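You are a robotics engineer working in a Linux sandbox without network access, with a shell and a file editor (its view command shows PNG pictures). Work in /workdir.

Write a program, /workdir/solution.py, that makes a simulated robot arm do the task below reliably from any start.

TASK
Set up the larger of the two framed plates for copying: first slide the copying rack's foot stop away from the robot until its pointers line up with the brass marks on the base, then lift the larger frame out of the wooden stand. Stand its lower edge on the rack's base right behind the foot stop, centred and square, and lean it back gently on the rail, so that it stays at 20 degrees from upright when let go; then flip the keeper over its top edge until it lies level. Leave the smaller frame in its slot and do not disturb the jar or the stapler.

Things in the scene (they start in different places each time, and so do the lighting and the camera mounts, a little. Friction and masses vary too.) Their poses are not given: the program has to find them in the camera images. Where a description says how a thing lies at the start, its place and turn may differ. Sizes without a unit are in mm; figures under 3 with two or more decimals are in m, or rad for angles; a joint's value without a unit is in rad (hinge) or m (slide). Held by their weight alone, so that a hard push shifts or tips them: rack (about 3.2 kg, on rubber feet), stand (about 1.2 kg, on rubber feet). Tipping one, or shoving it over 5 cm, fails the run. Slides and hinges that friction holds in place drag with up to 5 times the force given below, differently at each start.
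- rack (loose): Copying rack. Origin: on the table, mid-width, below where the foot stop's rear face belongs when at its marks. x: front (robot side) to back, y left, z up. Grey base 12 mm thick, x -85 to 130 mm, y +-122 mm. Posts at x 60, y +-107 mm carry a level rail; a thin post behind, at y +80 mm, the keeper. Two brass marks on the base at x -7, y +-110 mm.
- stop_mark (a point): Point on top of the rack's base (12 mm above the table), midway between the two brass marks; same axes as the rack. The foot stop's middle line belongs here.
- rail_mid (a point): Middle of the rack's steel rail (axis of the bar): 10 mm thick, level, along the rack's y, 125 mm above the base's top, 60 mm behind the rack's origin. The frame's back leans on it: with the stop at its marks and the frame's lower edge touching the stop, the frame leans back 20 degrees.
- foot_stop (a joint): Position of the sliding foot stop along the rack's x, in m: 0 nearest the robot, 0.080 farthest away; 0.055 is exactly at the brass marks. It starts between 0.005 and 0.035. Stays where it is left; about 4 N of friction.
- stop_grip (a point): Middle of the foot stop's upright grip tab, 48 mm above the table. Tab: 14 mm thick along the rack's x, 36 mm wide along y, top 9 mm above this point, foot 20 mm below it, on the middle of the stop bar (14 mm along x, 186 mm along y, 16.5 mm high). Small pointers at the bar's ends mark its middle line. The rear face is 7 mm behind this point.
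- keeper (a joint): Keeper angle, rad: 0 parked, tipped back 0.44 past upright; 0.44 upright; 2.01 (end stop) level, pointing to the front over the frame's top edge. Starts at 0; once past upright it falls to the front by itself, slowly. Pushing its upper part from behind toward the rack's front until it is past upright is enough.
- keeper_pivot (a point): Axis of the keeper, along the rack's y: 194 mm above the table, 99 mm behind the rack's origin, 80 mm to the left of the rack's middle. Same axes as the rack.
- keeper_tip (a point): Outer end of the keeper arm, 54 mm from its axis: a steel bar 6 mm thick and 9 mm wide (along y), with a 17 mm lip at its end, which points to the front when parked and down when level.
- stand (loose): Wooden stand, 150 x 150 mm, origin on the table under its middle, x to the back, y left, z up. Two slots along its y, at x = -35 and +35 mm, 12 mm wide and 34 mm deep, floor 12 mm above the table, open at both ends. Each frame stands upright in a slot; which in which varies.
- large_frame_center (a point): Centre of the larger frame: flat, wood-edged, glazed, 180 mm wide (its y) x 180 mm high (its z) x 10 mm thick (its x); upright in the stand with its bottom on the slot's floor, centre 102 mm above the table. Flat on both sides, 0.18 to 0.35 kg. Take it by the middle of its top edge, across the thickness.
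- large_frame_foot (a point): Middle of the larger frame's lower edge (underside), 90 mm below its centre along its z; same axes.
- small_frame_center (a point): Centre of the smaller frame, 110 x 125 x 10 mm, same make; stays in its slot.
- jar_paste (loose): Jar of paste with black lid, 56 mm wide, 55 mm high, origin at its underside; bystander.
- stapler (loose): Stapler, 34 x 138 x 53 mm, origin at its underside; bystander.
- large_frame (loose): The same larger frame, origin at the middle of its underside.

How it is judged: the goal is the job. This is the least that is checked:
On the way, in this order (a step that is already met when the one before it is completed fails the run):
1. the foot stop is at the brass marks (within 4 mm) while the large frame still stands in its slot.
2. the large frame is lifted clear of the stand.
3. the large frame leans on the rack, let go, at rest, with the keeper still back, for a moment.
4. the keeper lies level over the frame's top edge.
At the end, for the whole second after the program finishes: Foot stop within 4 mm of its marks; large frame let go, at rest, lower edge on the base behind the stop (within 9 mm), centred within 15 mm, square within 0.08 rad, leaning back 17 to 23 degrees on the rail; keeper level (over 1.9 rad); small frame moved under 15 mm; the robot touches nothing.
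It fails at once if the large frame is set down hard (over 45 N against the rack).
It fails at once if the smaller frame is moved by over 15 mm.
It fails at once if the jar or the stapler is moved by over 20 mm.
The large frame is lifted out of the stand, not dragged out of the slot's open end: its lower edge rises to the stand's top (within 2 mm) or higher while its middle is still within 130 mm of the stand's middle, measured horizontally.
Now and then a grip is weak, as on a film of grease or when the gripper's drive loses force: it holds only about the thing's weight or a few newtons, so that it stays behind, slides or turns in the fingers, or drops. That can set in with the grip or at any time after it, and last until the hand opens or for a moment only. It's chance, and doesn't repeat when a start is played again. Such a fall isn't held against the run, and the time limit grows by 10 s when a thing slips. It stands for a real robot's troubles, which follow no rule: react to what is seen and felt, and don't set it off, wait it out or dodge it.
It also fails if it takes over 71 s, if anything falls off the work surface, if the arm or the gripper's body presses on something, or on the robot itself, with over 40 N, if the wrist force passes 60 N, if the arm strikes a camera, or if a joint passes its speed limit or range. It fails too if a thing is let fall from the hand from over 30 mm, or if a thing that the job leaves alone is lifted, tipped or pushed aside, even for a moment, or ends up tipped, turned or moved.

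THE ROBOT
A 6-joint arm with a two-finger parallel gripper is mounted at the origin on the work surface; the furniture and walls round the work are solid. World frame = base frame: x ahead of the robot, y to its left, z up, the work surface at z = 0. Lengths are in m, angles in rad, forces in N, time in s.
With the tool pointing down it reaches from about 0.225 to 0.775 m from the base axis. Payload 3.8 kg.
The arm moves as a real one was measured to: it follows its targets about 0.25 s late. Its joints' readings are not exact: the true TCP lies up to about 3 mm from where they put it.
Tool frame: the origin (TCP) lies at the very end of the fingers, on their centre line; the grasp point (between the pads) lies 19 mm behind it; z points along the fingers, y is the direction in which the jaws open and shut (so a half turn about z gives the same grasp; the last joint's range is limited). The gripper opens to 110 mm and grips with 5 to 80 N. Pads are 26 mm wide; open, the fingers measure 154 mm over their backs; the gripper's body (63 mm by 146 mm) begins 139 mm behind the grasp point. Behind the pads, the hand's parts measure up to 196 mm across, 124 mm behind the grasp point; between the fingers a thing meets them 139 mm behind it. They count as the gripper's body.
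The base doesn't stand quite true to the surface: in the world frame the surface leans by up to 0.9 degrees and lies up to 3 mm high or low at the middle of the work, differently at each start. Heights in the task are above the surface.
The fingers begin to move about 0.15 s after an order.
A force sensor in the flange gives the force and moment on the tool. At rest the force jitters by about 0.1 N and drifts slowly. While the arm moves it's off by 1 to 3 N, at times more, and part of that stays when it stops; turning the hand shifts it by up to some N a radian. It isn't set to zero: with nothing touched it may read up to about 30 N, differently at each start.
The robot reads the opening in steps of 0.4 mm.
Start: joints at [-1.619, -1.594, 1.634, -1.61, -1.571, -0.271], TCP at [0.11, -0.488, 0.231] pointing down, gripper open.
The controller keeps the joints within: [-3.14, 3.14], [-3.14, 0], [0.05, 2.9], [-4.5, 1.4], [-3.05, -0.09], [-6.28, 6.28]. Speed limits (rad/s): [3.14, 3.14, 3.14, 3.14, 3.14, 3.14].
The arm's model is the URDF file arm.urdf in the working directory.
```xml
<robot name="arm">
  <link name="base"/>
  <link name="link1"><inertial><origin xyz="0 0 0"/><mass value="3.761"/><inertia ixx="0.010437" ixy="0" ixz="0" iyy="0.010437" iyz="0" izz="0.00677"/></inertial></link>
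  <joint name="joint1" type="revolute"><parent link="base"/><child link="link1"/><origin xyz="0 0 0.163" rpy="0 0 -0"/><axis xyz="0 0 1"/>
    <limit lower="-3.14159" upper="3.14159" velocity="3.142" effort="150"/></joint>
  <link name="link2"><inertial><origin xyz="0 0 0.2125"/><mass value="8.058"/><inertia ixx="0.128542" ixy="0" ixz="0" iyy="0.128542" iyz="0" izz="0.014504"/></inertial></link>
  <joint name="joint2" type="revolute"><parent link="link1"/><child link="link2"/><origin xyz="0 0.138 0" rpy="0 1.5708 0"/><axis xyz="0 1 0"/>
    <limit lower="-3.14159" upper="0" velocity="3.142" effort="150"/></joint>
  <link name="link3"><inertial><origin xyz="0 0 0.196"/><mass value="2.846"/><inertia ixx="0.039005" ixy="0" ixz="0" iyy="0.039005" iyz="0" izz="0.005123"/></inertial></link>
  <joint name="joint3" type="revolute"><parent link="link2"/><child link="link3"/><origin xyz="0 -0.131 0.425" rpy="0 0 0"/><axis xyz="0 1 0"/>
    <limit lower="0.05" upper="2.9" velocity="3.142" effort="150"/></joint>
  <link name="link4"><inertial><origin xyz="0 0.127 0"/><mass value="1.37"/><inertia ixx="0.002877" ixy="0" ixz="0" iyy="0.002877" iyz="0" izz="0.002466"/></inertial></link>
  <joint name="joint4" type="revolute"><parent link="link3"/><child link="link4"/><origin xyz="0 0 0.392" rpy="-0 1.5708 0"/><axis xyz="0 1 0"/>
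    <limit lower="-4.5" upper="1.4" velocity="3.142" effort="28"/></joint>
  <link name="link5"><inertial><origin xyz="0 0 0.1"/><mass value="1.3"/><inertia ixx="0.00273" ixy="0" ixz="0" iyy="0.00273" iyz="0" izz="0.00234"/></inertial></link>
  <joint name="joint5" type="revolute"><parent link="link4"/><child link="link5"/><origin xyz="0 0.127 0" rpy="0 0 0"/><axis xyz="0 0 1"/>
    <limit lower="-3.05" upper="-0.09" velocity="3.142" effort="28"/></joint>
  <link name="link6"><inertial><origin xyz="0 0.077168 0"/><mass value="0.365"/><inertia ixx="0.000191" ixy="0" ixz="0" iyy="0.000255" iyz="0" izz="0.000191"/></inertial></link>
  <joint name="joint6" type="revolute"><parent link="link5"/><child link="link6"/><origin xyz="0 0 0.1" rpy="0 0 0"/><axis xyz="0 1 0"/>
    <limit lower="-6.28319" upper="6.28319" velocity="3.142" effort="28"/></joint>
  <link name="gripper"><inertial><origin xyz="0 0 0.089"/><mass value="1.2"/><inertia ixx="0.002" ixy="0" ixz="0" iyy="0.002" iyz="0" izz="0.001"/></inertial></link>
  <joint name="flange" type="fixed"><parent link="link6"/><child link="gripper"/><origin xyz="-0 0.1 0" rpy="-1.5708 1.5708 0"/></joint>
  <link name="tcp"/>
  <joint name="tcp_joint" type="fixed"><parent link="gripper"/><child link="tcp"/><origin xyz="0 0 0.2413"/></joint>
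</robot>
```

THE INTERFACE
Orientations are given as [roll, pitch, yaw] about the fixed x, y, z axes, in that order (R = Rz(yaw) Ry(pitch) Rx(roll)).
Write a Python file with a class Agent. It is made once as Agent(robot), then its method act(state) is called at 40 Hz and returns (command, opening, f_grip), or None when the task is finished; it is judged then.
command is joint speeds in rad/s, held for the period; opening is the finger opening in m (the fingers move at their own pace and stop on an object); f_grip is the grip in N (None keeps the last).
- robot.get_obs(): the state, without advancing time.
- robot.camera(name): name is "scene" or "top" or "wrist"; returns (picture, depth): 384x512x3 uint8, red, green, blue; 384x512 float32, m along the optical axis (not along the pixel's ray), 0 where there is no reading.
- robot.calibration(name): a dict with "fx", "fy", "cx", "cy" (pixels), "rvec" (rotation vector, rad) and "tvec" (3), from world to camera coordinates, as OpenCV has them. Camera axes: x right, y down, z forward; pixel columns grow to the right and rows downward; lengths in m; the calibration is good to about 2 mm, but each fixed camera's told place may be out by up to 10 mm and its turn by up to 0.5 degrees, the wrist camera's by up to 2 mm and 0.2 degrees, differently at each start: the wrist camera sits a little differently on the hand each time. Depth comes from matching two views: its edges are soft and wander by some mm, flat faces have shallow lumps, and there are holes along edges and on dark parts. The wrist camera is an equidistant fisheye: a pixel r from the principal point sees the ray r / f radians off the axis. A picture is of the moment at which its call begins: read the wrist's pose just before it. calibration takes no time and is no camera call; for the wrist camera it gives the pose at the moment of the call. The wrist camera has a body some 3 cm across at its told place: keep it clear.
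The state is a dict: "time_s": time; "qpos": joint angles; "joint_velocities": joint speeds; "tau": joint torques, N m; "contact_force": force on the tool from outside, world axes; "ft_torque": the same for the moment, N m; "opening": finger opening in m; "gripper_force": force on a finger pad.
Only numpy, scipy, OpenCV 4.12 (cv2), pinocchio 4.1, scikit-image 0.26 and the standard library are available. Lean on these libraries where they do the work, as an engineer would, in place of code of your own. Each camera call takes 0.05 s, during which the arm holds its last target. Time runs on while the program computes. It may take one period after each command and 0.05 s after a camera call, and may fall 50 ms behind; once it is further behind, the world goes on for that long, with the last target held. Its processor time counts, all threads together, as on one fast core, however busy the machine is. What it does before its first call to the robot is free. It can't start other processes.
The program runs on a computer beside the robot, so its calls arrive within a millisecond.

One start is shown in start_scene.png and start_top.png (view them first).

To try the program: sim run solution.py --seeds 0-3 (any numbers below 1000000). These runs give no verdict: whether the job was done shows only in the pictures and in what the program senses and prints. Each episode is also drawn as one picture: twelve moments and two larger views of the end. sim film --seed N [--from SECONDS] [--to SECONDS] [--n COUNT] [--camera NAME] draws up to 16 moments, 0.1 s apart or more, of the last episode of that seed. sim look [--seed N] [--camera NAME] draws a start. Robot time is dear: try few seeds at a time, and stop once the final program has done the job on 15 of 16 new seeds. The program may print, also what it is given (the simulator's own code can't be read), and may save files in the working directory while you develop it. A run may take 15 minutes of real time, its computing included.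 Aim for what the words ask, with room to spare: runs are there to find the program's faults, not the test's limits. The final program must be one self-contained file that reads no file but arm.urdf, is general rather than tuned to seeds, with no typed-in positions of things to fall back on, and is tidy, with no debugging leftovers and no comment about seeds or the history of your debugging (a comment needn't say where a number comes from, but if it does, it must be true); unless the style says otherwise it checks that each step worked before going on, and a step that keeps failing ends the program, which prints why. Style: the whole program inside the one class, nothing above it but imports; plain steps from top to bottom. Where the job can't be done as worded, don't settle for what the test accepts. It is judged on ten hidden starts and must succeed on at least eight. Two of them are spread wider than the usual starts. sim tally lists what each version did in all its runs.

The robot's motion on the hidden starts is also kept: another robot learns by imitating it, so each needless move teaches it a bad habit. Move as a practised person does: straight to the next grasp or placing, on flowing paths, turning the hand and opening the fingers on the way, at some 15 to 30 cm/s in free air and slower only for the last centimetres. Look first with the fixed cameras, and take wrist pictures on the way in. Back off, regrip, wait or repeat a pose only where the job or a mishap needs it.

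View /workdir/start_scene.png

View /workdir/start_top.png

```bash
cd /workdir; ls -la; sim --help; nproc; python3 -V; sim tally
```

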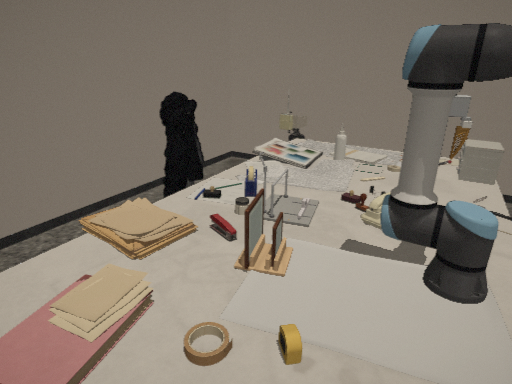

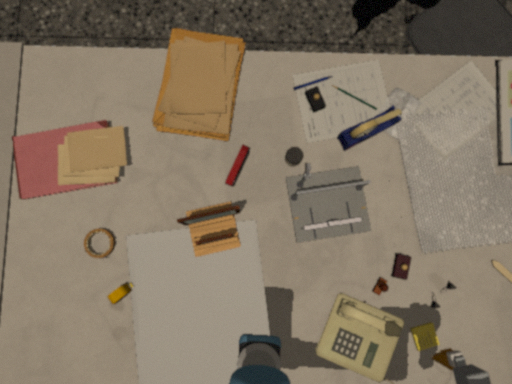

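```text
total 584
drwxr-xr-x  3 agent agent   4096 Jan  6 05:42 .
drwxr-xr-x 23 root  root    4096 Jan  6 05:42 ..
-rw-r--r--  1 agent agent   2853 Jan  1  1970 arm.urdf
drwxr-xr-x  2 agent agent   4096 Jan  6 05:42 pics
-rw-r--r--  1 agent agent 286752 Jan  1  1970 start_scene.png
-rw-r--r--  1 agent agent 288919 Jan  1  1970 start_top.png
usage: sim [-h] {run,look,film,tally} ...

positional arguments:
  {run,look,film,tally}

options:
  -h, --help            show this help message and exit
4
Python 3.13.15
no runs yet
```

```bash
cd /workdir; sim run --help; sim look --help; sim film --help; ls pics; cat arm.urdf | head -5; for s in 1 2 3; do sim look --seed $s; done; python3 -c "import matplotlib"
```

```text
usage: sim run [-h] [--seeds SEEDS] [--film] program

positional arguments:
  program

options:
  -h, --help     show this help message and exit
  --seeds SEEDS
  --film
usage: sim look [-h] [--seed SEED] [--camera CAMERA]

options:
  -h, --help       show this help message and exit
  --seed SEED
  --camera CAMERA
usage: sim film [-h] [--seed SEED] [--from START] [--to STOP] [--n N]
                [--camera CAMERA]

options:
  -h, --help       show this help message and exit
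  --seed SEED
  --from START
  --to STOP
  --n N
  --camera CAMERA
<robot name="arm">
  <link name="base"/>
  <link name="link1"><inertial><origin xyz="0 0 0"/><mass value="3.761"/><inertia ixx="0.010437" ixy="0" ixz="0" iyy="0.010437" iyz="0" izz="0.00677"/></inertial></link>
  <joint name="joint1" type="revolute"><parent link="base"/><child link="link1"/><origin xyz="0 0 0.163" rpy="0 0 -0"/><axis xyz="0 0 1"/>
    <limit lower="-3.14159" upper="3.14159" velocity="3.142" effort="150"/></joint>
picture: /workdir/pics/look_1.png
picture: /workdir/pics/look_2.png
picture: /workdir/pics/look_3.png
Traceback (most recent call last):
  File "<string>", line 1, in <module>
    import matplotlib
ModuleNotFoundError: No module named 'matplotlib'
```

View /workdir/pics/look_1.png

View /workdir/pics/look_2.png

View /workdir/pics/look_3.png

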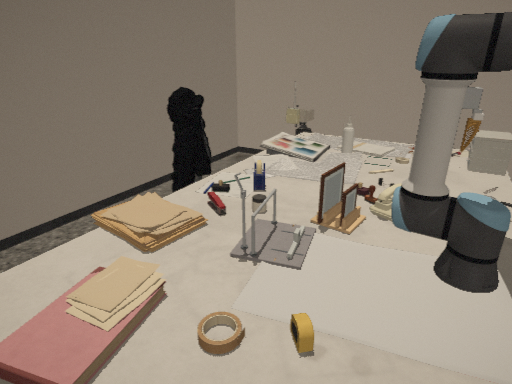

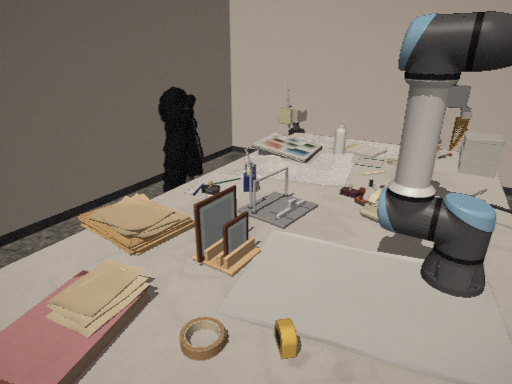

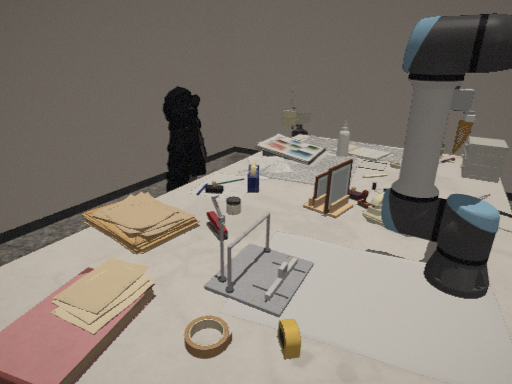

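```bash
cd /workdir; mkdir -p dev data; cat > dev/cap.py <<'E'
import numpy as np, pickle, time, os
class Agent:
    def __init__(s, robot):
        s.r=robot
    def act(s, st):
        d={'st':st}
        for c in ('top','scene','wrist'):
            d[c]=(s.r.calibration(c),)+tuple(s.r.camera(c))
        n=len([f for f in os.listdir('/workdir/data') if f.startswith('cap')])
        pickle.dump(d,open('/workdir/data/cap_%d.pkl'%time.time_ns(),'wb'))
        print(st); print({c:d[c][0] for c in ('top','scene','wrist')})
        return None
E
sim run dev/cap.py --seeds 0-5; ls data
```

```text
seed 0: ran (1.45 s)
  peaks (forces smoothed over 0.04 s; joint_speed as a share of its limit): {'wrist_N': 0.04, 'joint_speed': 0.0}
  printed:
    {'time_s': 0.0, 'qpos': array([-1.619304, -1.594296,  1.6338  , -1.610304, -1.5708  , -0.271308]), 'joint_velocities': array([ 0.00096597, -0.00064315, -0.00167522, -0.00140269, -0.00138882,
           -0.0004761 ]), 'tau': array([-1.11298063e-01, -2.28692929e+01, -2.45975131e+01, -2.84146449e+00,
           -2.58254869e-03,  2.10736326e-03]), 'contact_force': array([  9.11067837,  17.67567077, -29.61726965]), 'ft_torque': array([ 0.58419683, -0.59876864, -0.17623584]), 'gripper_force': 0.0, 'opening': 0.110366}
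    {'top': {'fx': 461.57487552555546, 'fy': 461.57487552555546, 'cx': 251.1794682473332, 'cy': 190.10007746000642, 'rvec': array([ 2.1611249 , -2.16233437,  0.1114805 ]), 'tvec': array([0.04750907, 0.63032737, 1.41252909])}, 'scene': {'fx': 333.36286168616, 'fy': 333.36286168616, 'cx': 255.81520039494862, 'cy': 187.4054385404117, 'rvec': array([ 0.55033971, -2.31869855,  1.56258592]), 'tvec': array([0.52225553, 0.22618021, 0.90535876])}, 'wrist': {'fx': 350.63165527647146, 'fy': 350.63165527647146, 'cx': 256.85561408034056, 'cy': 183.0492623962341, 'rvec': array([-0.34637893,  3.08191405,  0.32544823]), 'tvec': array([0.00755784, 0.4630124 , 0.55972831])}}
seed 1: ran (1.45 s)
  peaks (forces smoothed over 0.04 s; joint_speed as a share of its limit): {'wrist_N': 0.02, 'joint_speed': 0.0}
  printed:
    {'time_s': 0.0, 'qpos': array([-1.619304, -1.594296,  1.6338  , -1.610304, -1.5708  , -0.271296]), 'joint_velocities': array([-0.00056493,  0.00019449, -0.0016186 , -0.0002143 ,  0.00245653,
            0.00201665]), 'tau': array([ 3.24759566e-01, -2.32926632e+01, -2.45602875e+01, -2.81522265e+00,
            3.39208426e-02,  5.00518355e-03]), 'contact_force': array([  2.67777077, -16.73312782,  -7.63404041]), 'ft_torque': array([-0.19934883,  0.00486013, -0.06079795]), 'gripper_force': 0.0, 'opening': 0.110366}
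    {'top': {'fx': 461.57487552555546, 'fy': 461.57487552555546, 'cx': 251.1794682473332, 'cy': 190.10007746000642, 'rvec': array([ 2.16510134, -2.20651497,  0.08482821]), 'tvec': array([0.04603372, 0.5897874 , 1.42506065])}, 'scene': {'fx': 333.36286168616, 'fy': 333.36286168616, 'cx': 255.81520039494862, 'cy': 187.4054385404117, 'rvec': array([ 0.62374015, -2.30543702,  1.56298323]), 'tvec': array([0.56821813, 0.23843554, 0.89871298])}, 'wrist': {'fx': 350.63165527647146, 'fy': 350.63165527647146, 'cx': 256.85561408034056, 'cy': 183.0492623962341, 'rvec': array([-0.34637897,  3.08191404,  0.32544812]), 'tvec': array([0.00756133, 0.46301306, 0.55972739])}}
seed 2: ran (1.45 s)
  peaks (forces smoothed over 0.04 s; joint_speed as a share of its limit): {'wrist_N': 0.03, 'joint_speed': 0.0}
  printed:
    {'time_s': 0.0, 'qpos': array([-1.619304, -1.594296,  1.6338  , -1.610304, -1.5708  , -0.271296]), 'joint_velocities': array([-0.00059055, -0.00079389,  0.00159588,  0.00051339,  0.00144678,
           -0.00180703]), 'tau': array([-2.12527891e-01, -2.27855722e+01, -2.46056704e+01, -2.84727530e+00,
           -9.73849258e-03, -3.78417188e-03]), 'contact_force': array([ -0.67970719,  -6.47305532, -25.38544249]), 'ft_torque': array([ 0.00775504,  0.38308371, -0.09594621]), 'gripper_force': 0.0, 'opening': 0.110366}
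    {'top': {'fx': 461.57487552555546, 'fy': 461.57487552555546, 'cx': 251.1794682473332, 'cy': 190.10007746000642, 'rvec': array([ 2.12316966, -2.18977219,  0.10288288]), 'tvec': array([0.055245  , 0.61398519, 1.43530272])}, 'scene': {'fx': 333.36286168616, 'fy': 333.36286168616, 'cx': 255.81520039494862, 'cy': 187.4054385404117, 'rvec': array([ 0.60307693, -2.31632902,  1.55207781]), 'tvec': array([0.52701349, 0.23196365, 0.90317936])}, 'wrist': {'fx': 350.63165527647146, 'fy': 350.63165527647146, 'cx': 256.85561408034056, 'cy': 183.0492623962341, 'rvec': array([-0.34637904,  3.08191413,  0.32544836]), 'tvec': array([0.00756731, 0.46301327, 0.55972537])}}
seed 3: ran (1.45 s)
  peaks (forces smoothed over 0.04 s; joint_speed as a share of its limit): {'wrist_N': 0.03, 'joint_speed': 0.0}
  printed:
    {'time_s': 0.0, 'qpos': array([-1.619304, -1.594296,  1.6338  , -1.610304, -1.5708  , -0.271296]), 'joint_velocities': array([-0.00089815,  0.00107633, -0.00059589,  0.00206131, -0.00102703,
           -0.001119  ]), 'tau': array([-4.19677610e-01, -2.30283437e+01, -2.45859251e+01, -2.82694403e+00,
           -4.03799901e-02, -7.59609531e-04]), 'contact_force': array([ 8.30725944, -0.0946665 ,  0.65613123]), 'ft_torque': array([-0.00625984, -0.10451009, -0.06064175]), 'gripper_force': 0.0, 'opening': 0.110366}
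    {'top': {'fx': 461.57487552555546, 'fy': 461.57487552555546, 'cx': 251.1794682473332, 'cy': 190.10007746000642, 'rvec': array([ 2.14960968, -2.17683232,  0.11140636]), 'tvec': array([0.03887848, 0.60602617, 1.42851187])}, 'scene': {'fx': 333.36286168616, 'fy': 333.36286168616, 'cx': 255.81520039494862, 'cy': 187.4054385404117, 'rvec': array([ 0.61991197, -2.28969388,  1.58187368]), 'tvec': array([0.53992923, 0.25050016, 0.90186683])}, 'wrist': {'fx': 350.63165527647146, 'fy': 350.63165527647146, 'cx': 256.85561408034056, 'cy': 183.0492623962341, 'rvec': array([-0.34637917,  3.08191418,  0.32544806]), 'tvec': array([0.00756073, 0.46301356, 0.55972805])}}
seed 4: ran (1.45 s)
  peaks (forces smoothed over 0.04 s; joint_speed as a share of its limit): {'wrist_N': 0.02, 'joint_speed': 0.0}
  printed:
    {'time_s': 0.0, 'qpos': array([-1.619304, -1.594296,  1.6338  , -1.610304, -1.5708  , -0.271296]), 'joint_velocities': array([-0.00010562,  0.00033839, -0.00122729, -0.00011391, -0.00163034,
            0.00069143]), 'tau': array([ 2.63952110e-01, -2.33733044e+01, -2.45595724e+01, -2.80950701e+00,
            1.40485033e-02, -2.90452091e-03]), 'contact_force': array([-20.60541982,  -1.66766495,  -6.26486463]), 'ft_torque': array([-4.99174895e-04,  6.77234448e-01, -1.57193356e-01]), 'gripper_force': 0.0, 'opening': 0.110366}
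    {'top': {'fx': 461.57487552555546, 'fy': 461.57487552555546, 'cx': 251.1794682473332, 'cy': 190.10007746000642, 'rvec': array([ 2.13430159, -2.2103289 ,  0.12263223]), 'tvec': array([0.04810421, 0.62894173, 1.40474307])}, 'scene': {'fx': 333.36286168616, 'fy': 333.36286168616, 'cx': 255.81520039494862, 'cy': 187.4054385404117, 'rvec': array([ 0.62604194, -2.3239352 ,  1.56787182]), 'tvec': array([0.54810898, 0.25489845, 0.92768665])}, 'wrist': {'fx': 350.63165527647146, 'fy': 350.63165527647146, 'cx': 256.85561408034056, 'cy': 183.0492623962341, 'rvec': array([-0.34637902,  3.08191417,  0.32544801]), 'tvec': array([0.00756084, 0.46301283, 0.55972735])}}
seed 5: ran (1.45 s)
  peaks (forces smoothed over 0.04 s; joint_speed as a share of its limit): {'wrist_N': 0.02, 'joint_speed': 0.0}
  printed:
    {'time_s': 0.0, 'qpos': array([-1.619304, -1.594296,  1.6338  , -1.610304, -1.5708  , -0.271296]), 'joint_velocities': array([ 0.0005666 ,  0.00222316, -0.00083302, -0.00200753,  0.00075856,
            0.00018489]), 'tau': array([-1.80448328e-01, -2.26980189e+01, -2.46199428e+01, -2.84913097e+00,
           -7.64373025e-03,  2.53299518e-03]), 'contact_force': array([  4.11338637, -20.81508865,  -4.04517695]), 'ft_torque': array([-1.17221076, -0.36989176,  0.69761964]), 'gripper_force': 0.0, 'opening': 0.110366}
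    {'top': {'fx': 461.57487552555546, 'fy': 461.57487552555546, 'cx': 251.1794682473332, 'cy': 190.10007746000642, 'rvec': array([ 2.1306464 , -2.18056152,  0.11720145]), 'tvec': array([0.04505405, 0.61724339, 1.4247826 ])}, 'scene': {'fx': 333.36286168616, 'fy': 333.36286168616, 'cx': 255.81520039494862, 'cy': 187.4054385404117, 'rvec': array([ 0.6000803 , -2.27088482,  1.57738545]), 'tvec': array([0.57021724, 0.25559936, 0.89796888])}, 'wrist': {'fx': 350.63165527647146, 'fy': 350.63165527647146, 'cx': 256.85561408034056, 'cy': 183.0492623962341, 'rvec': array([-0.34637872,  3.08191415,  0.32544843]), 'tvec': array([0.00756527, 0.46301303, 0.5597261 ])}}
6 run
cap_1799214209390945897.pkl
cap_1799214209402670696.pkl
cap_1799214209489822751.pkl
cap_1799214209780097443.pkl
cap_1799214212501573771.pkl
cap_1799214212586666156.pkl
```

```bash
cd /workdir; cat > dev/u.py <<'E'
import numpy as np, cv2, pickle, glob
from scipy.spatial.transform import Rotation as Ro
def cloud(cal,dep,fish=False):
    v,u=np.mgrid[:384,:512]
    x=(u-cal['cx'])/cal['fx']; y=(v-cal['cy'])/cal['fy']
    if fish:
        r=np.hypot(x,y); k=np.tan(r)/np.maximum(r,1e-9); x=x*k;y=y*k
    P=np.stack([x*dep,y*dep,dep],-1)
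    R=Ro.from_rotvec(cal['rvec']).as_matrix()
    return (P-cal['tvec'])@R
def col(z,lo,hi,ok):
    c=cv2.applyColorMap(np.uint8(np.clip((z-lo)/(hi-lo),0,1)*255),cv2.COLORMAP_TURBO); c[~ok]=0; return c
E
cat > dev/v.py <<'E'
from u import *
fs=sorted(glob.glob('../data/cap*'))
rows=[]
for f in fs:
    d=pickle.load(open(f,'rb')); cal,im,dep=d['top']
    print(f,d['st']['contact_force'],-Ro.from_rotvec(cal['rvec']).as_matrix().T@cal['tvec'])
    P=cloud(cal,dep)
    a=np.hstack([im[110:330,110:420,::-1],col(P[...,2],-.02,.22,dep>0)[110:330,110:420]])
    rows.append(cv2.resize(a,None,fx=1.6,fy=1.6,interpolation=cv2.INTER_NEAREST))
cv2.imwrite('a.png',np.vstack([np.hstack(rows[i:i+2]) for i in (0,2,4)]))
d=pickle.load(open(fs[0],'rb'))
o=[]
for c in ('scene','wrist'):
    cal,im,dep=d[c];P=cloud(cal,dep,c=='wrist')
    o.append(np.hstack([im[...,::-1],col(P[...,2],-.02,.3,dep>0)]))
    print(c,-Ro.from_rotvec(cal['rvec']).as_matrix().T@cal['tvec'],Ro.from_rotvec(cal['rvec']).as_matrix().T)
cv2.imwrite('b.png',cv2.resize(np.vstack(o),None,fx=1.6,fy=1.6,interpolation=cv2.INTER_NEAREST))
import pinocchio as pin
m=pin.buildModelFromUrdf('../arm.urdf');da=m.createData();pin.framesForwardKinematics(m,da,d['st']['qpos']);T=da.oMf[m.getFrameId('tcp')];print(T)
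R=Ro.from_rotvec(cal['rvec']).as_matrix()
print(T.inverse()*pin.SE3(R,cal['tvec']).inverse())
E
cd dev; python3 v.py
```

View /workdir/dev/a.png

View /workdir/dev/b.png

```text
../data/cap_1799214209390945897.pkl [ 8.30725944 -0.0946665   0.65613123] [0.44859597 0.02450108 1.48579499]
../data/cap_1799214209402670696.pkl [ -0.67970719  -6.47305532 -25.38544249] [0.4520232  0.01553817 1.49517802]
../data/cap_1799214209489822751.pkl [  2.67777077 -16.73312782  -7.63404041] [0.48437041 0.04174458 1.46438002]
../data/cap_1799214209780097443.pkl [  9.11067837  17.67567077 -29.61726965] [0.47174594 0.03742231 1.47338504]
../data/cap_1799214212501573771.pkl [  4.11338637 -20.81508865  -4.04517695] [0.44529375 0.01844155 1.48808539]
../data/cap_1799214212586666156.pkl [-20.60541982  -1.66766495  -6.26486463] [0.48206006 0.04203011 1.46186058]
scene [0.09278979 0.92472935 0.55127431] [[-0.86556491 -0.18303614  0.46614929]
 [-0.50075762  0.30469304 -0.81018761]
 [ 0.00626117 -0.93469777 -0.35538834]]
wrist [ 0.13372817 -0.55383323  0.45068807] [[-9.75056615e-01 -2.17104607e-01 -4.61539457e-02]
 [-2.21956196e-01  9.53545378e-01  2.03682739e-01]
 [-2.10579541e-04  2.08846356e-01 -9.77948442e-01]]
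  R =
  -0.220946    0.975286 9.16497e-08
   0.975286    0.220946 4.65857e-06
4.52319e-06 1.11868e-06          -1
  p =  0.110485 -0.487639  0.231099

  R =
  -0.0010356     0.977949     0.208842
   -0.999999  -0.00105651 -1.14402e-05
 0.000209456    -0.208842     0.977949
  p = -0.0696933 0.00804389  -0.219589
```

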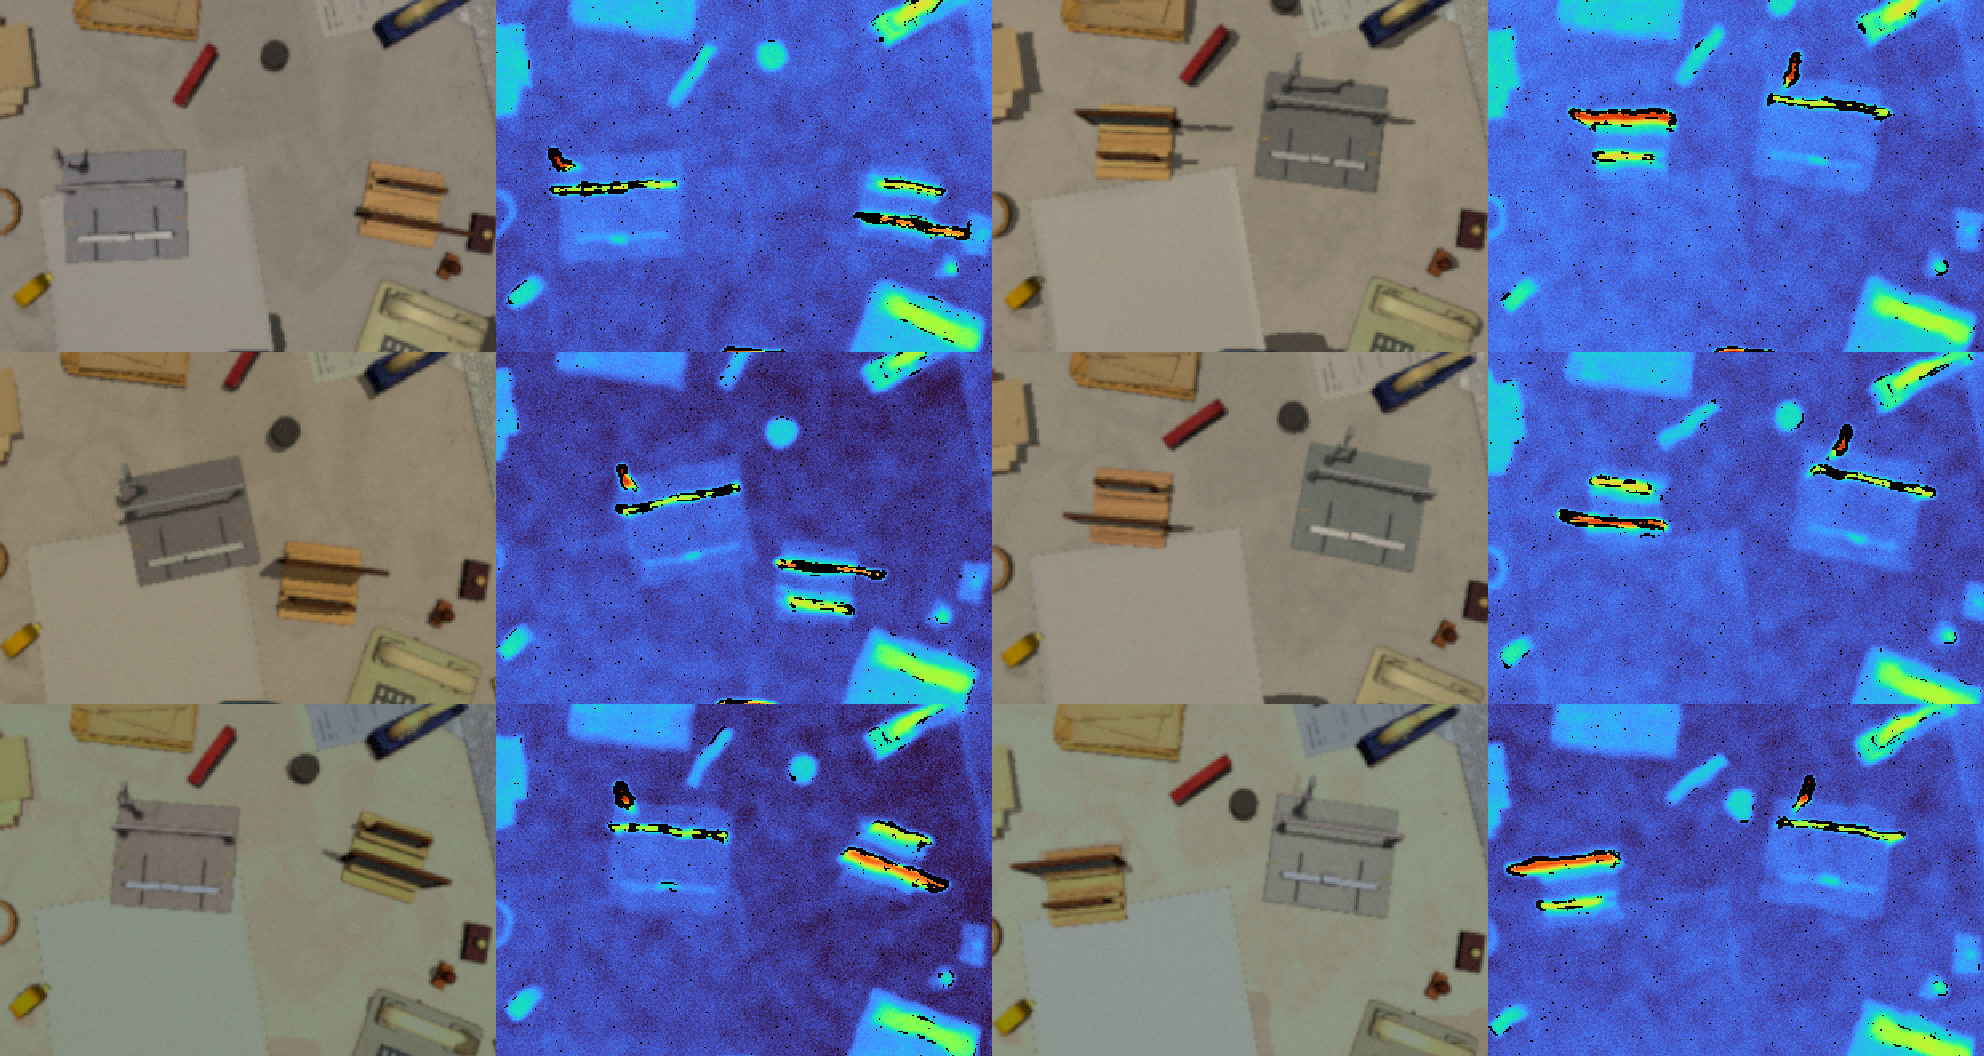

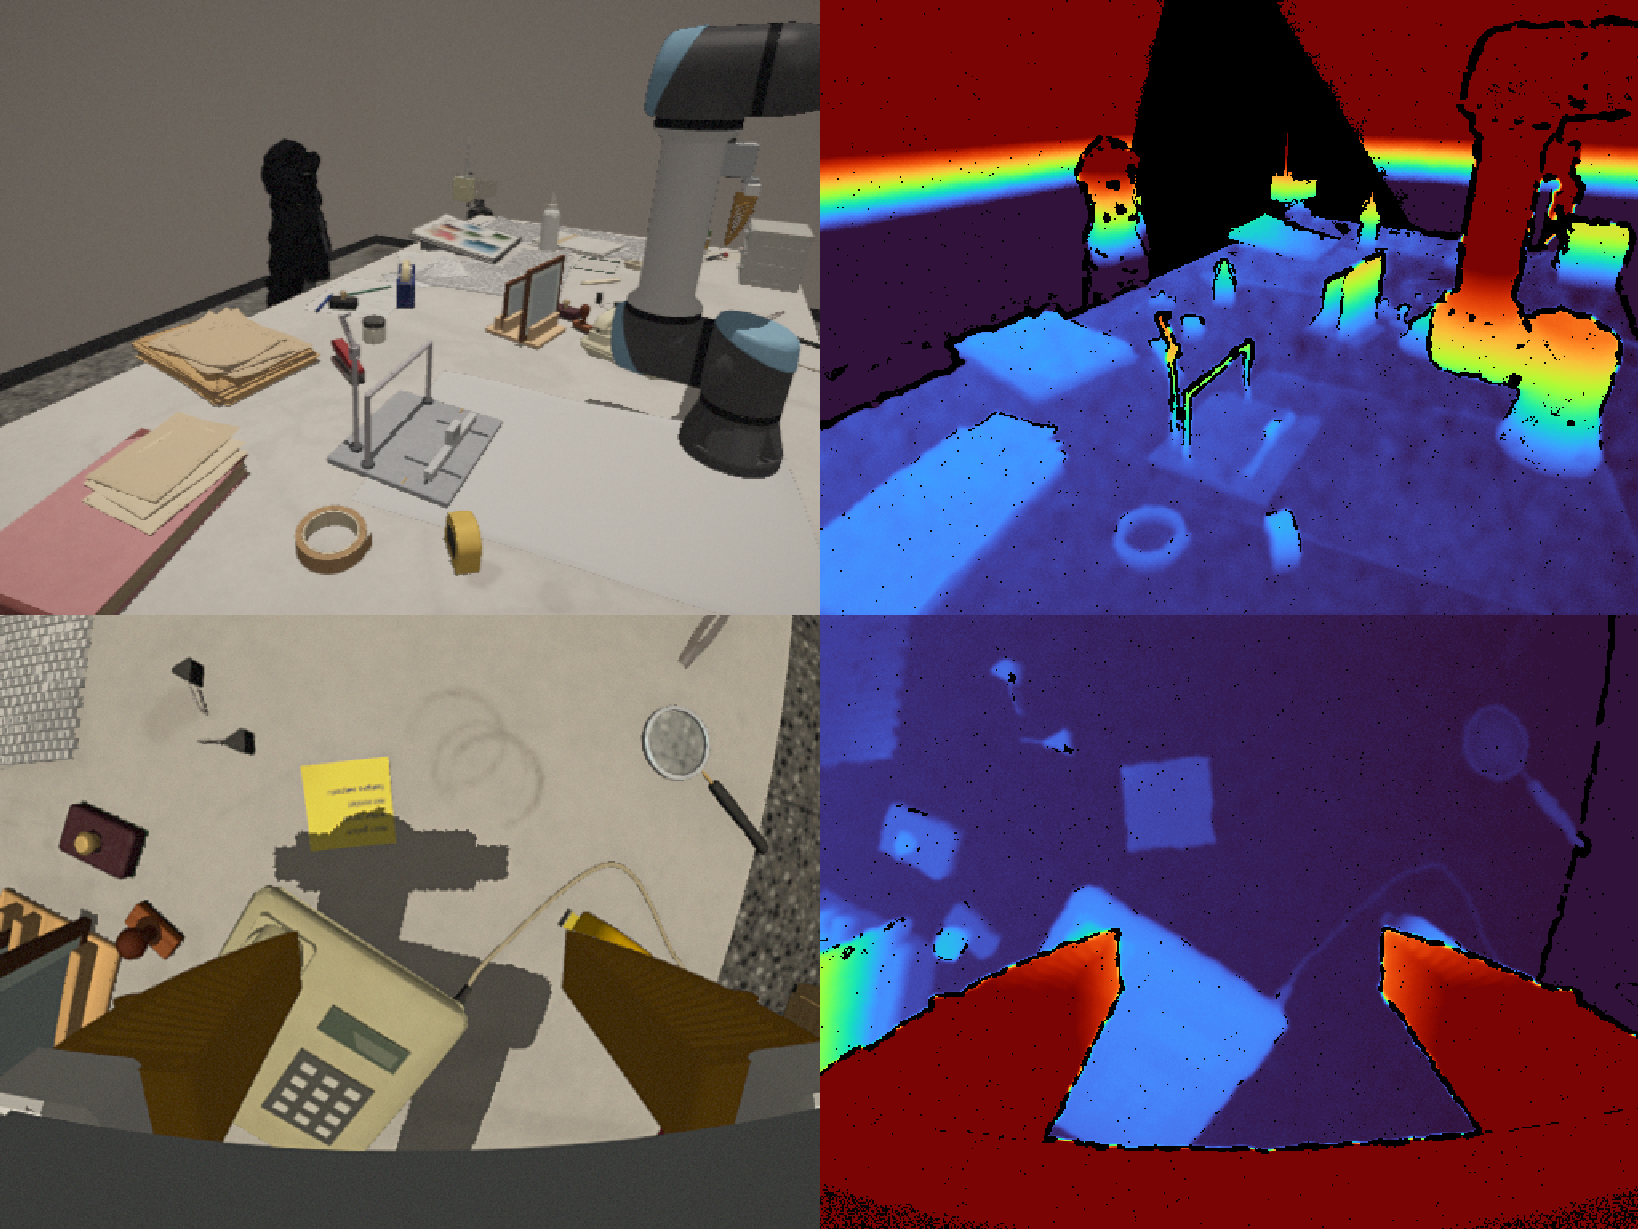

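```bash
cd /workdir/dev; cat > f.py <<'E'
from u import *
import pinocchio as pin
fs=sorted(glob.glob('../data/cap*'))
m=pin.buildModelFromUrdf('../arm.urdf');da=m.createData()
for f in fs[:2]:
  d=pickle.load(open(f,'rb'))
  pin.framesForwardKinematics(m,da,d['st']['qpos']);T=da.oMf[m.getFrameId('tcp')]
  cal,im,dep=d['wrist'];P=cloud(cal,dep,True)[dep>0]
  Q=(P-T.translation)@T.rotation
  for z in np.arange(0.01,-0.17,-0.01):
    s=Q[(Q[:,2]<z)&(Q[:,2]>z-.01)&(Q[:,1]>0.0)]; s2=Q[(Q[:,2]<z)&(Q[:,2]>z-.01)&(Q[:,1]<0.0)]
    if len(s)>5 and len(s2)>5: print(round(z,3),len(s),np.percentile(s[:,1],[1,99]).round(4),np.percentile(s2[:,1],[1,99]).round(4),np.percentile(s[:,0],[1,50,99]).round(4))
for f in fs:
  d=pickle.load(open(f,'rb'))
  pin.framesForwardKinematics(m,da,d['st']['qpos']);T=da.oMf[m.getFrameId('tcp')]
  cal=d['wrist'][0];R=Ro.from_rotvec(cal['rvec']).as_matrix()
  print((T.inverse()*pin.SE3(R,cal['tvec']).inverse()).translation)
o=[]
for f in fs:
  d=pickle.load(open(f,'rb'));r=[]
  for c in('top','scene'):
    cal,im,dep=d[c];P=cloud(cal,dep)[dep>0]
    i=((0.9-P[:,0])/.004).astype(int);j=((0.6-P[:,1])/.004).astype(int);k=(i>=0)&(i<200)&(j>=0)&(j<300)
    H=np.full((200,300),-1.);np.maximum.at(H,(i[k],j[k]),P[k,2]);r.append(col(H,-.02,.25,H>-1))
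  o.append(np.hstack(r))
cv2.imwrite('a.png',cv2.resize(np.vstack([np.hstack(o[i:i+2]) for i in (0,2,4)]),None,fx=1.6,fy=1.6,interpolation=cv2.INTER_NEAREST))
E
python3 f.py
```

View /workdir/dev/a.png

```text
0.01 34 [0.056  0.1127] [-0.1192 -0.0539] [-0.011   0.0015  0.0821]
0.0 90 [0.0546 0.1146] [-0.1916 -0.0542] [-0.0136 -0.0031  0.0651]
-0.01 217 [0.0542 0.0862] [-0.107  -0.0544] [-0.0136 -0.0083  0.051 ]
-0.02 297 [0.028  0.1079] [-0.1021 -0.0548] [-0.0136 -0.0098  0.0753]
-0.03 372 [0.0537 0.1069] [-0.086  -0.0545] [-0.0136 -0.0111  0.0324]
-0.04 395 [0.0537 0.1149] [-0.1002 -0.055 ] [-0.0134 -0.0115  0.025 ]
-0.05 529 [0.0535 0.0921] [-0.1078 -0.0551] [-0.0137 -0.0121  0.0343]
-0.06 689 [0.0535 0.1016] [-0.1002 -0.0552] [-0.0138 -0.0125  0.0255]
-0.07 819 [0.0536 0.0976] [-0.1063 -0.0551] [-0.0138 -0.0125  0.0148]
-0.08 963 [0.0539 0.0944] [-0.0996 -0.055 ] [-0.0139 -0.0128  0.0165]
-0.09 1218 [0.0538 0.0977] [-0.0977 -0.0552] [-0.014  -0.0129  0.013 ]
-0.1 1476 [0.0537 0.0975] [-0.094  -0.0547] [-0.0142 -0.0129  0.0111]
-0.11 1487 [0.0536 0.097 ] [-0.0927 -0.0547] [-0.0145 -0.0131  0.0089]
-0.12 2557 [0.0538 0.0942] [-0.0863 -0.0552] [-0.0158 -0.0103  0.0017]
-0.13 1523 [0.0197 0.094 ] [-0.0808 -0.0247] [-0.0161 -0.0149 -0.0043]
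-0.14 967 [0.0058 0.0904] [-0.0739 -0.0005] [-0.017  -0.0146 -0.0108]
-0.15 457 [0.0012 0.0779] [-0.0628 -0.0008] [-0.0245 -0.0226 -0.0174]
-0.16 7965 [0.0006 0.0668] [-0.0513 -0.0004] [-0.0264 -0.0253 -0.0242]
0.01 33 [0.0538 0.1593] [-0.1756 -0.0574] [-0.0108 -0.      0.1027]
0.0 106 [0.0526 0.0945] [-0.1137 -0.0556] [-0.012 -0.003  0.056]
-0.01 237 [0.0525 0.1709] [-0.1024 -0.0554] [-0.0121 -0.009   0.0514]
-0.02 314 [0.0532 0.1025] [-0.1046 -0.0548] [-0.0118 -0.0087  0.0734]
-0.03 344 [0.0537 0.1083] [-0.0962 -0.0546] [-0.0122 -0.009   0.0251]
-0.04 447 [0.0538 0.1028] [-0.0946 -0.0553] [-0.0124 -0.0104  0.0371]
-0.05 546 [0.0534 0.1049] [-0.11   -0.0549] [-0.0128 -0.0109  0.0253]
-0.06 650 [0.0533 0.1072] [-0.1047 -0.0548] [-0.0125 -0.0112  0.0209]
-0.07 842 [0.0537 0.0999] [-0.1024 -0.0551] [-0.0126 -0.0114  0.0184]
-0.08 1018 [0.0537 0.1015] [-0.1011 -0.055 ] [-0.0127 -0.0115  0.0151]
-0.09 1220 [0.0533 0.1058] [-0.0936 -0.0551] [-0.0129 -0.0114  0.0142]
-0.1 1448 [0.0533 0.0966] [-0.0948 -0.0553] [-0.0128 -0.0116  0.0116]
-0.11 1557 [0.0533 0.0971] [-0.0926 -0.0533] [-0.0137 -0.0119  0.0083]
-0.12 2572 [0.054  0.0948] [-0.0875 -0.0514] [-0.0146 -0.0097  0.0036]
-0.13 1507 [0.0377 0.094 ] [-0.0814 -0.017 ] [-0.0147 -0.0135 -0.0036]
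-0.14 826 [0.0075 0.0921] [-0.0748 -0.005 ] [-0.0168 -0.013  -0.0093]
-0.15 692 [0.0007 0.0782] [-0.0611 -0.0011] [-0.0239 -0.0223 -0.0163]
-0.16 8663 [0.0005 0.0672] [-0.0525 -0.0004] [-0.0248 -0.0238 -0.0227]
[-0.0696933   0.00804389 -0.21958903]
[-0.06969254  0.00805043 -0.21958636]
[-0.06969269  0.00804451 -0.21958845]
[-0.06969238  0.00804015 -0.21958945]
[-0.06969247  0.00804829 -0.2195871 ]
[-0.06969243  0.00804397 -0.21958852]
```

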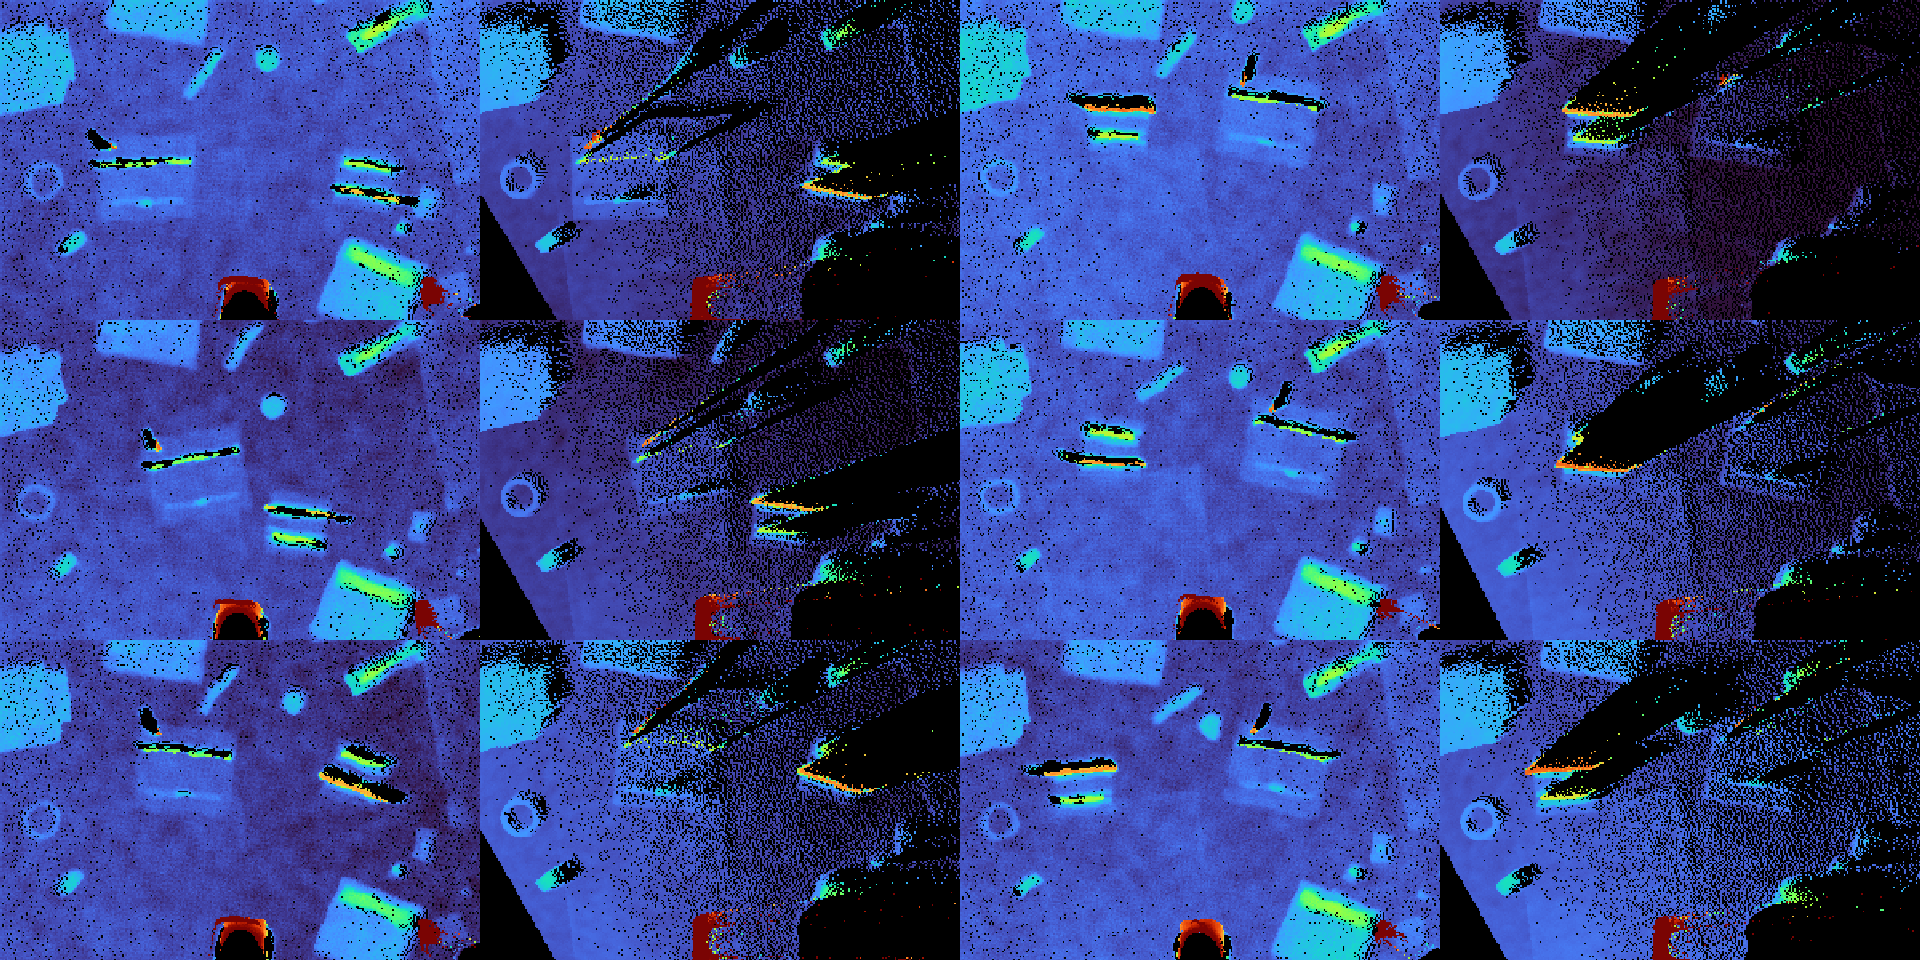

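```bash
cd /workdir/dev; cat > core.py <<'E'
import cv2
import numpy as np
import pinocchio as pin
from scipy import ndimage
from scipy.spatial.transform import Rotation


class Agent:
    DT = 0.025
    DOWN = np.array([[0.0, 1, 0], [1, 0, 0], [0, 0, -1]])

    def __init__(self, robot):
        cv2.setNumThreads(1)
        self.model = pin.buildModelFromUrdf("/workdir/arm.urdf")
        self.data = self.model.createData()
        self.tcp = self.model.getFrameId("tcp")
        self.robot = robot
        self.rays = {}
        self.state = robot.get_obs()
        self.q = np.array(self.state["qpos"])
        self.goal = self.vector(self.fk(self.q))
        self.strokes = []
        self.clock = 0.0
        self.opening, self.grip = 0.11, 30.0
        self.script = self.job()

    def act(self, state):
        self.state = state
        try:
            next(self.script)
        except StopIteration:
            return None
        self.clock += self.DT
        q = self.ik(self.pose(self.target()))
        speed = np.clip((q - self.q) / self.DT, -2.2, 2.2)
        self.q = self.q + speed * self.DT
        return speed, self.opening, self.grip

    def fk(self, q):
        pin.framesForwardKinematics(self.model, self.data, np.asarray(q))
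        return self.data.oMf[self.tcp].copy()

    def ik(self, pose):
        q = self.q.copy()
        for _ in range(3):
            error = pin.log6(self.fk(q).actInv(pose)).vector
            J = pin.computeFrameJacobian(self.model, self.data, q, self.tcp)
            q += J.T @ np.linalg.solve(J @ J.T + 1e-5 * np.eye(6), error)
        return q

    def vector(self, pose):
        return np.r_[pose.translation, pin.rpy.matrixToRpy(pose.rotation @ self.DOWN)]

    def pose(self, v):
        return pin.SE3(pin.rpy.rpyToMatrix(v[3:]) @ self.DOWN, v[:3].copy())

    def target(self):
        v = self.goal.copy()
        for start, duration, delta in self.strokes:
            s = np.clip((self.clock - start) / duration, 0, 1)
            v -= delta * (1 - s * s * (3 - 2 * s))
        return v

    def stroke(self, pose, duration, delay=0):
        v = self.vector(pose)
        self.strokes.append((self.clock + delay, duration, v - self.goal))
        self.goal = v

    def wait(self, t):
        for _ in range(round(t / self.DT)):
            yield

    def hand(self, body, x, y, z, lean=0.0):
        return body * pin.SE3(pin.rpy.rpyToMatrix(0, lean, 0) @ self.DOWN, np.array([x, y, z]))

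    def look(self, name):
        cal = self.robot.calibration(name)
        picture, depth = self.robot.camera(name)
        v, u = np.mgrid[:384, :512]
        x, y = (u - cal["cx"]) / cal["fx"], (v - cal["cy"]) / cal["fy"]
        P = np.stack([x * depth, y * depth, depth], -1)[depth > 0]
        return (P - cal["tvec"]) @ Rotation.from_rotvec(cal["rvec"]).as_matrix()

    def plane(self, P, bands):
        A = np.c_[P[:, :2], np.ones(len(P))]
        c = np.array([0, 0, np.median(P[:, 2])])
        for band in bands:
            near = abs(A @ c - P[:, 2]) < band
            c = np.linalg.lstsq(A[near], P[near, 2], rcond=None)[0]
        return c

    def survey(self):
        cell, corner, shape = 0.004, np.array([0.1, -0.6]), (200, 300)
        height = np.zeros(shape)
        for name in ("top", "scene"):
            P = self.look(name)
            ij = np.floor((P[:, :2] - corner) / cell).astype(int)
            keep = ((ij >= 0) & (ij < shape)).all(1) & (P[:, 2] > -0.05)
            P, ij = P[keep], ij[keep]
            c = self.plane(P[::10], (0.02, 0.01, 0.006))
            np.maximum.at(height, tuple(ij.T), P[:, 2] - P[:, :2] @ c[:2] - c[2])
        xy = corner + cell * (np.moveaxis(np.indices(shape), 0, -1) + 0.5)
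        free = ndimage.distance_transform_edt(height < 0.29) * cell > 0.04
        def search(parts, allowed):
            gaps = [np.minimum(ndimage.distance_transform_edt(~((height > lo) & (height < hi) & allowed)) * cell, 0.025) for lo, hi, _ in parts]
            centres = xy[gaps[0] < 0.009]
            best = (np.inf,)
            for yaw in np.arange(-1.3, 1.31, 0.04):
                R = pin.rpy.rpyToMatrix(0, 0, yaw)
                cost = 0
                for gap, (_, _, pts) in zip(gaps, parts):
                    ij = ((centres[:, None] + pts @ R[:2, :2].T - corner) / cell).astype(int)
                    cost = cost + gap[ij[..., 0].clip(0, shape[0] - 1), ij[..., 1].clip(0, shape[1] - 1)].sum(1)
                k = cost.argmin()
                if cost[k] < best[0]:
                    best = (cost[k], pin.SE3(R, np.r_[centres[k], 0]))
            return best[0] / sum(len(p[2]) for p in parts), best[1]
        line = lambda half: np.c_[np.zeros(15), np.linspace(-half, half, 15)]
        c1, frame = search([(0.16, 0.215, line(0.09))], free)
        local = (xy - frame.translation[:2]) @ frame.rotation[:2, :2]
        away = (abs(local) > [0.03, 0.11]).any(-1)
        c2, rail = search([(0.11, 0.16, line(0.11)), (0.165, 0.27, np.tile([0.045, 0.08], (4, 1)))], free & away)
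        self.rack = rail * pin.SE3(np.eye(3), np.array([-0.06, 0, 0]))
        self.frame = frame
        self.height = height
        print("survey", round(c1, 4), round(c2, 4), self.rack.translation.round(3), pin.rpy.matrixToRpy(self.rack.rotation)[2].round(2), frame.translation.round(3), pin.rpy.matrixToRpy(frame.rotation)[2].round(2))
E
cat > t.py <<'E'
from u import *
from core import Agent
import time
class R:
    def __init__(s,d): s.d=d
    def get_obs(s): return s.d['st']
    def calibration(s,n): return s.d[n][0]
    def camera(s,n): return s.d[n][1:]
Agent.job=lambda s:None
for f in sorted(glob.glob('../data/cap*')):
    a=Agent(R(pickle.load(open(f,'rb'))));t=time.time();a.survey();print(time.time()-t)
E
python3 t.py
cat > fly.py <<'E'
import sys; sys.path.insert(0,'/workdir/dev')
import core, pickle, time, numpy as np
class Agent(core.Agent):
    def snap(s,tag):
        st=s.robot.get_obs()
        s.pics.append((tag,st,s.robot.calibration('wrist'))+tuple(s.robot.camera('wrist')))
    def act(s,st):
        if not hasattr(s,'log'): s.log=[]
        s.log.append((st,s.q.copy(),s.clock))
        return super().act(st)
    def job(s):
        s.pics=[]
        s.survey()
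        v=s.goal.copy(); v[2]=0.27; s.stroke(s.pose(v),0.8)
        s.stroke(s.hand(s.rack,-0.04,0,0.27),2.6,0.1); s.opening=0.11
        yield from s.wait(2.2); s.snap('r0')
        s.stroke(s.hand(s.rack,-0.04,0,0.10),1.4,0)
        yield from s.wait(0.5); s.snap('r1')
        yield from s.wait(0.4); s.snap('r2')
        yield from s.wait(0.4); s.snap('r3')
        s.opening=0.05
        yield from s.wait(0.9); s.snap('r4')
        s.opening=0.014
        s.stroke(s.hand(s.rack,-0.02,0,0.075),0.5,0)
        yield from s.wait(1.0); s.snap('r5')
        s.opening=0.06
        s.stroke(s.hand(s.rack,-0.02,0,0.28),1.0,0)
        s.stroke(s.hand(s.frame,0,0,0.28),1.8,0.7)
        yield from s.wait(2.2); s.snap('f0')
        s.stroke(s.hand(s.frame,0,0,0.215),.7,0.)
        yield from s.wait(0.4); s.snap('f1')
        yield from s.wait(0.8); s.snap('f2')
        pickle.dump(dict(pics=s.pics,log=s.log,rack=s.rack.homogeneous,frame=s.frame.homogeneous),open('/workdir/data/fly_%d.pkl'%round(1000*s.rack.translation[1]),'wb'))
E
cd ..; sim run dev/fly.py --seeds 0,3
```

```text
survey 0.0008 0.0015 [0.446 0.238 0.   ] 0.06 [ 0.418 -0.298  0.   ] -0.14
0.14669418334960938
survey 0.0 0.0033 [ 0.587 -0.17   0.   ] -0.14 [0.626 0.194 0.   ] -0.02
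0.11354875564575195
survey 0.0013 0.006 [0.5   0.095 0.   ] 0.26 [ 0.434 -0.17   0.   ] -0.14
0.09700989723205566
survey 0.0 0.0051 [ 0.563 -0.233  0.   ] -0.22 [0.53  0.222 0.   ] -0.1
0.09660553932189941
survey 0.0005 0.0036 [0.586 0.116 0.   ] -0.1 [ 0.534 -0.282  0.   ] -0.46
0.1168675422668457
survey 0.0 0.0033 [ 0.563 -0.198  0.   ] -0.14 [0.578 0.298 0.   ] 0.06
0.10039901733398438
seed 0: ran (10.65 s)
  peaks (forces smoothed over 0.04 s; joint_speed as a share of its limit): {'wrist_N': 1.46, 'joint_speed': 0.27}
  printed:
    survey 0.0 0.0051 [ 0.563 -0.233  0.   ] -0.22 [0.53  0.222 0.   ] -0.1
seed 3: ran (10.65 s)
  peaks (forces smoothed over 0.04 s; joint_speed as a share of its limit): {'wrist_N': 1.59, 'joint_speed': 0.52}
  printed:
    survey 0.0008 0.0015 [0.446 0.238 0.   ] 0.06 [ 0.418 -0.298  0.   ] -0.14
seed 0 drawn, picture: /workdir/pics/film_8_0.png
seed 3 drawn, picture: /workdir/pics/film_8_3.png
2 run
```

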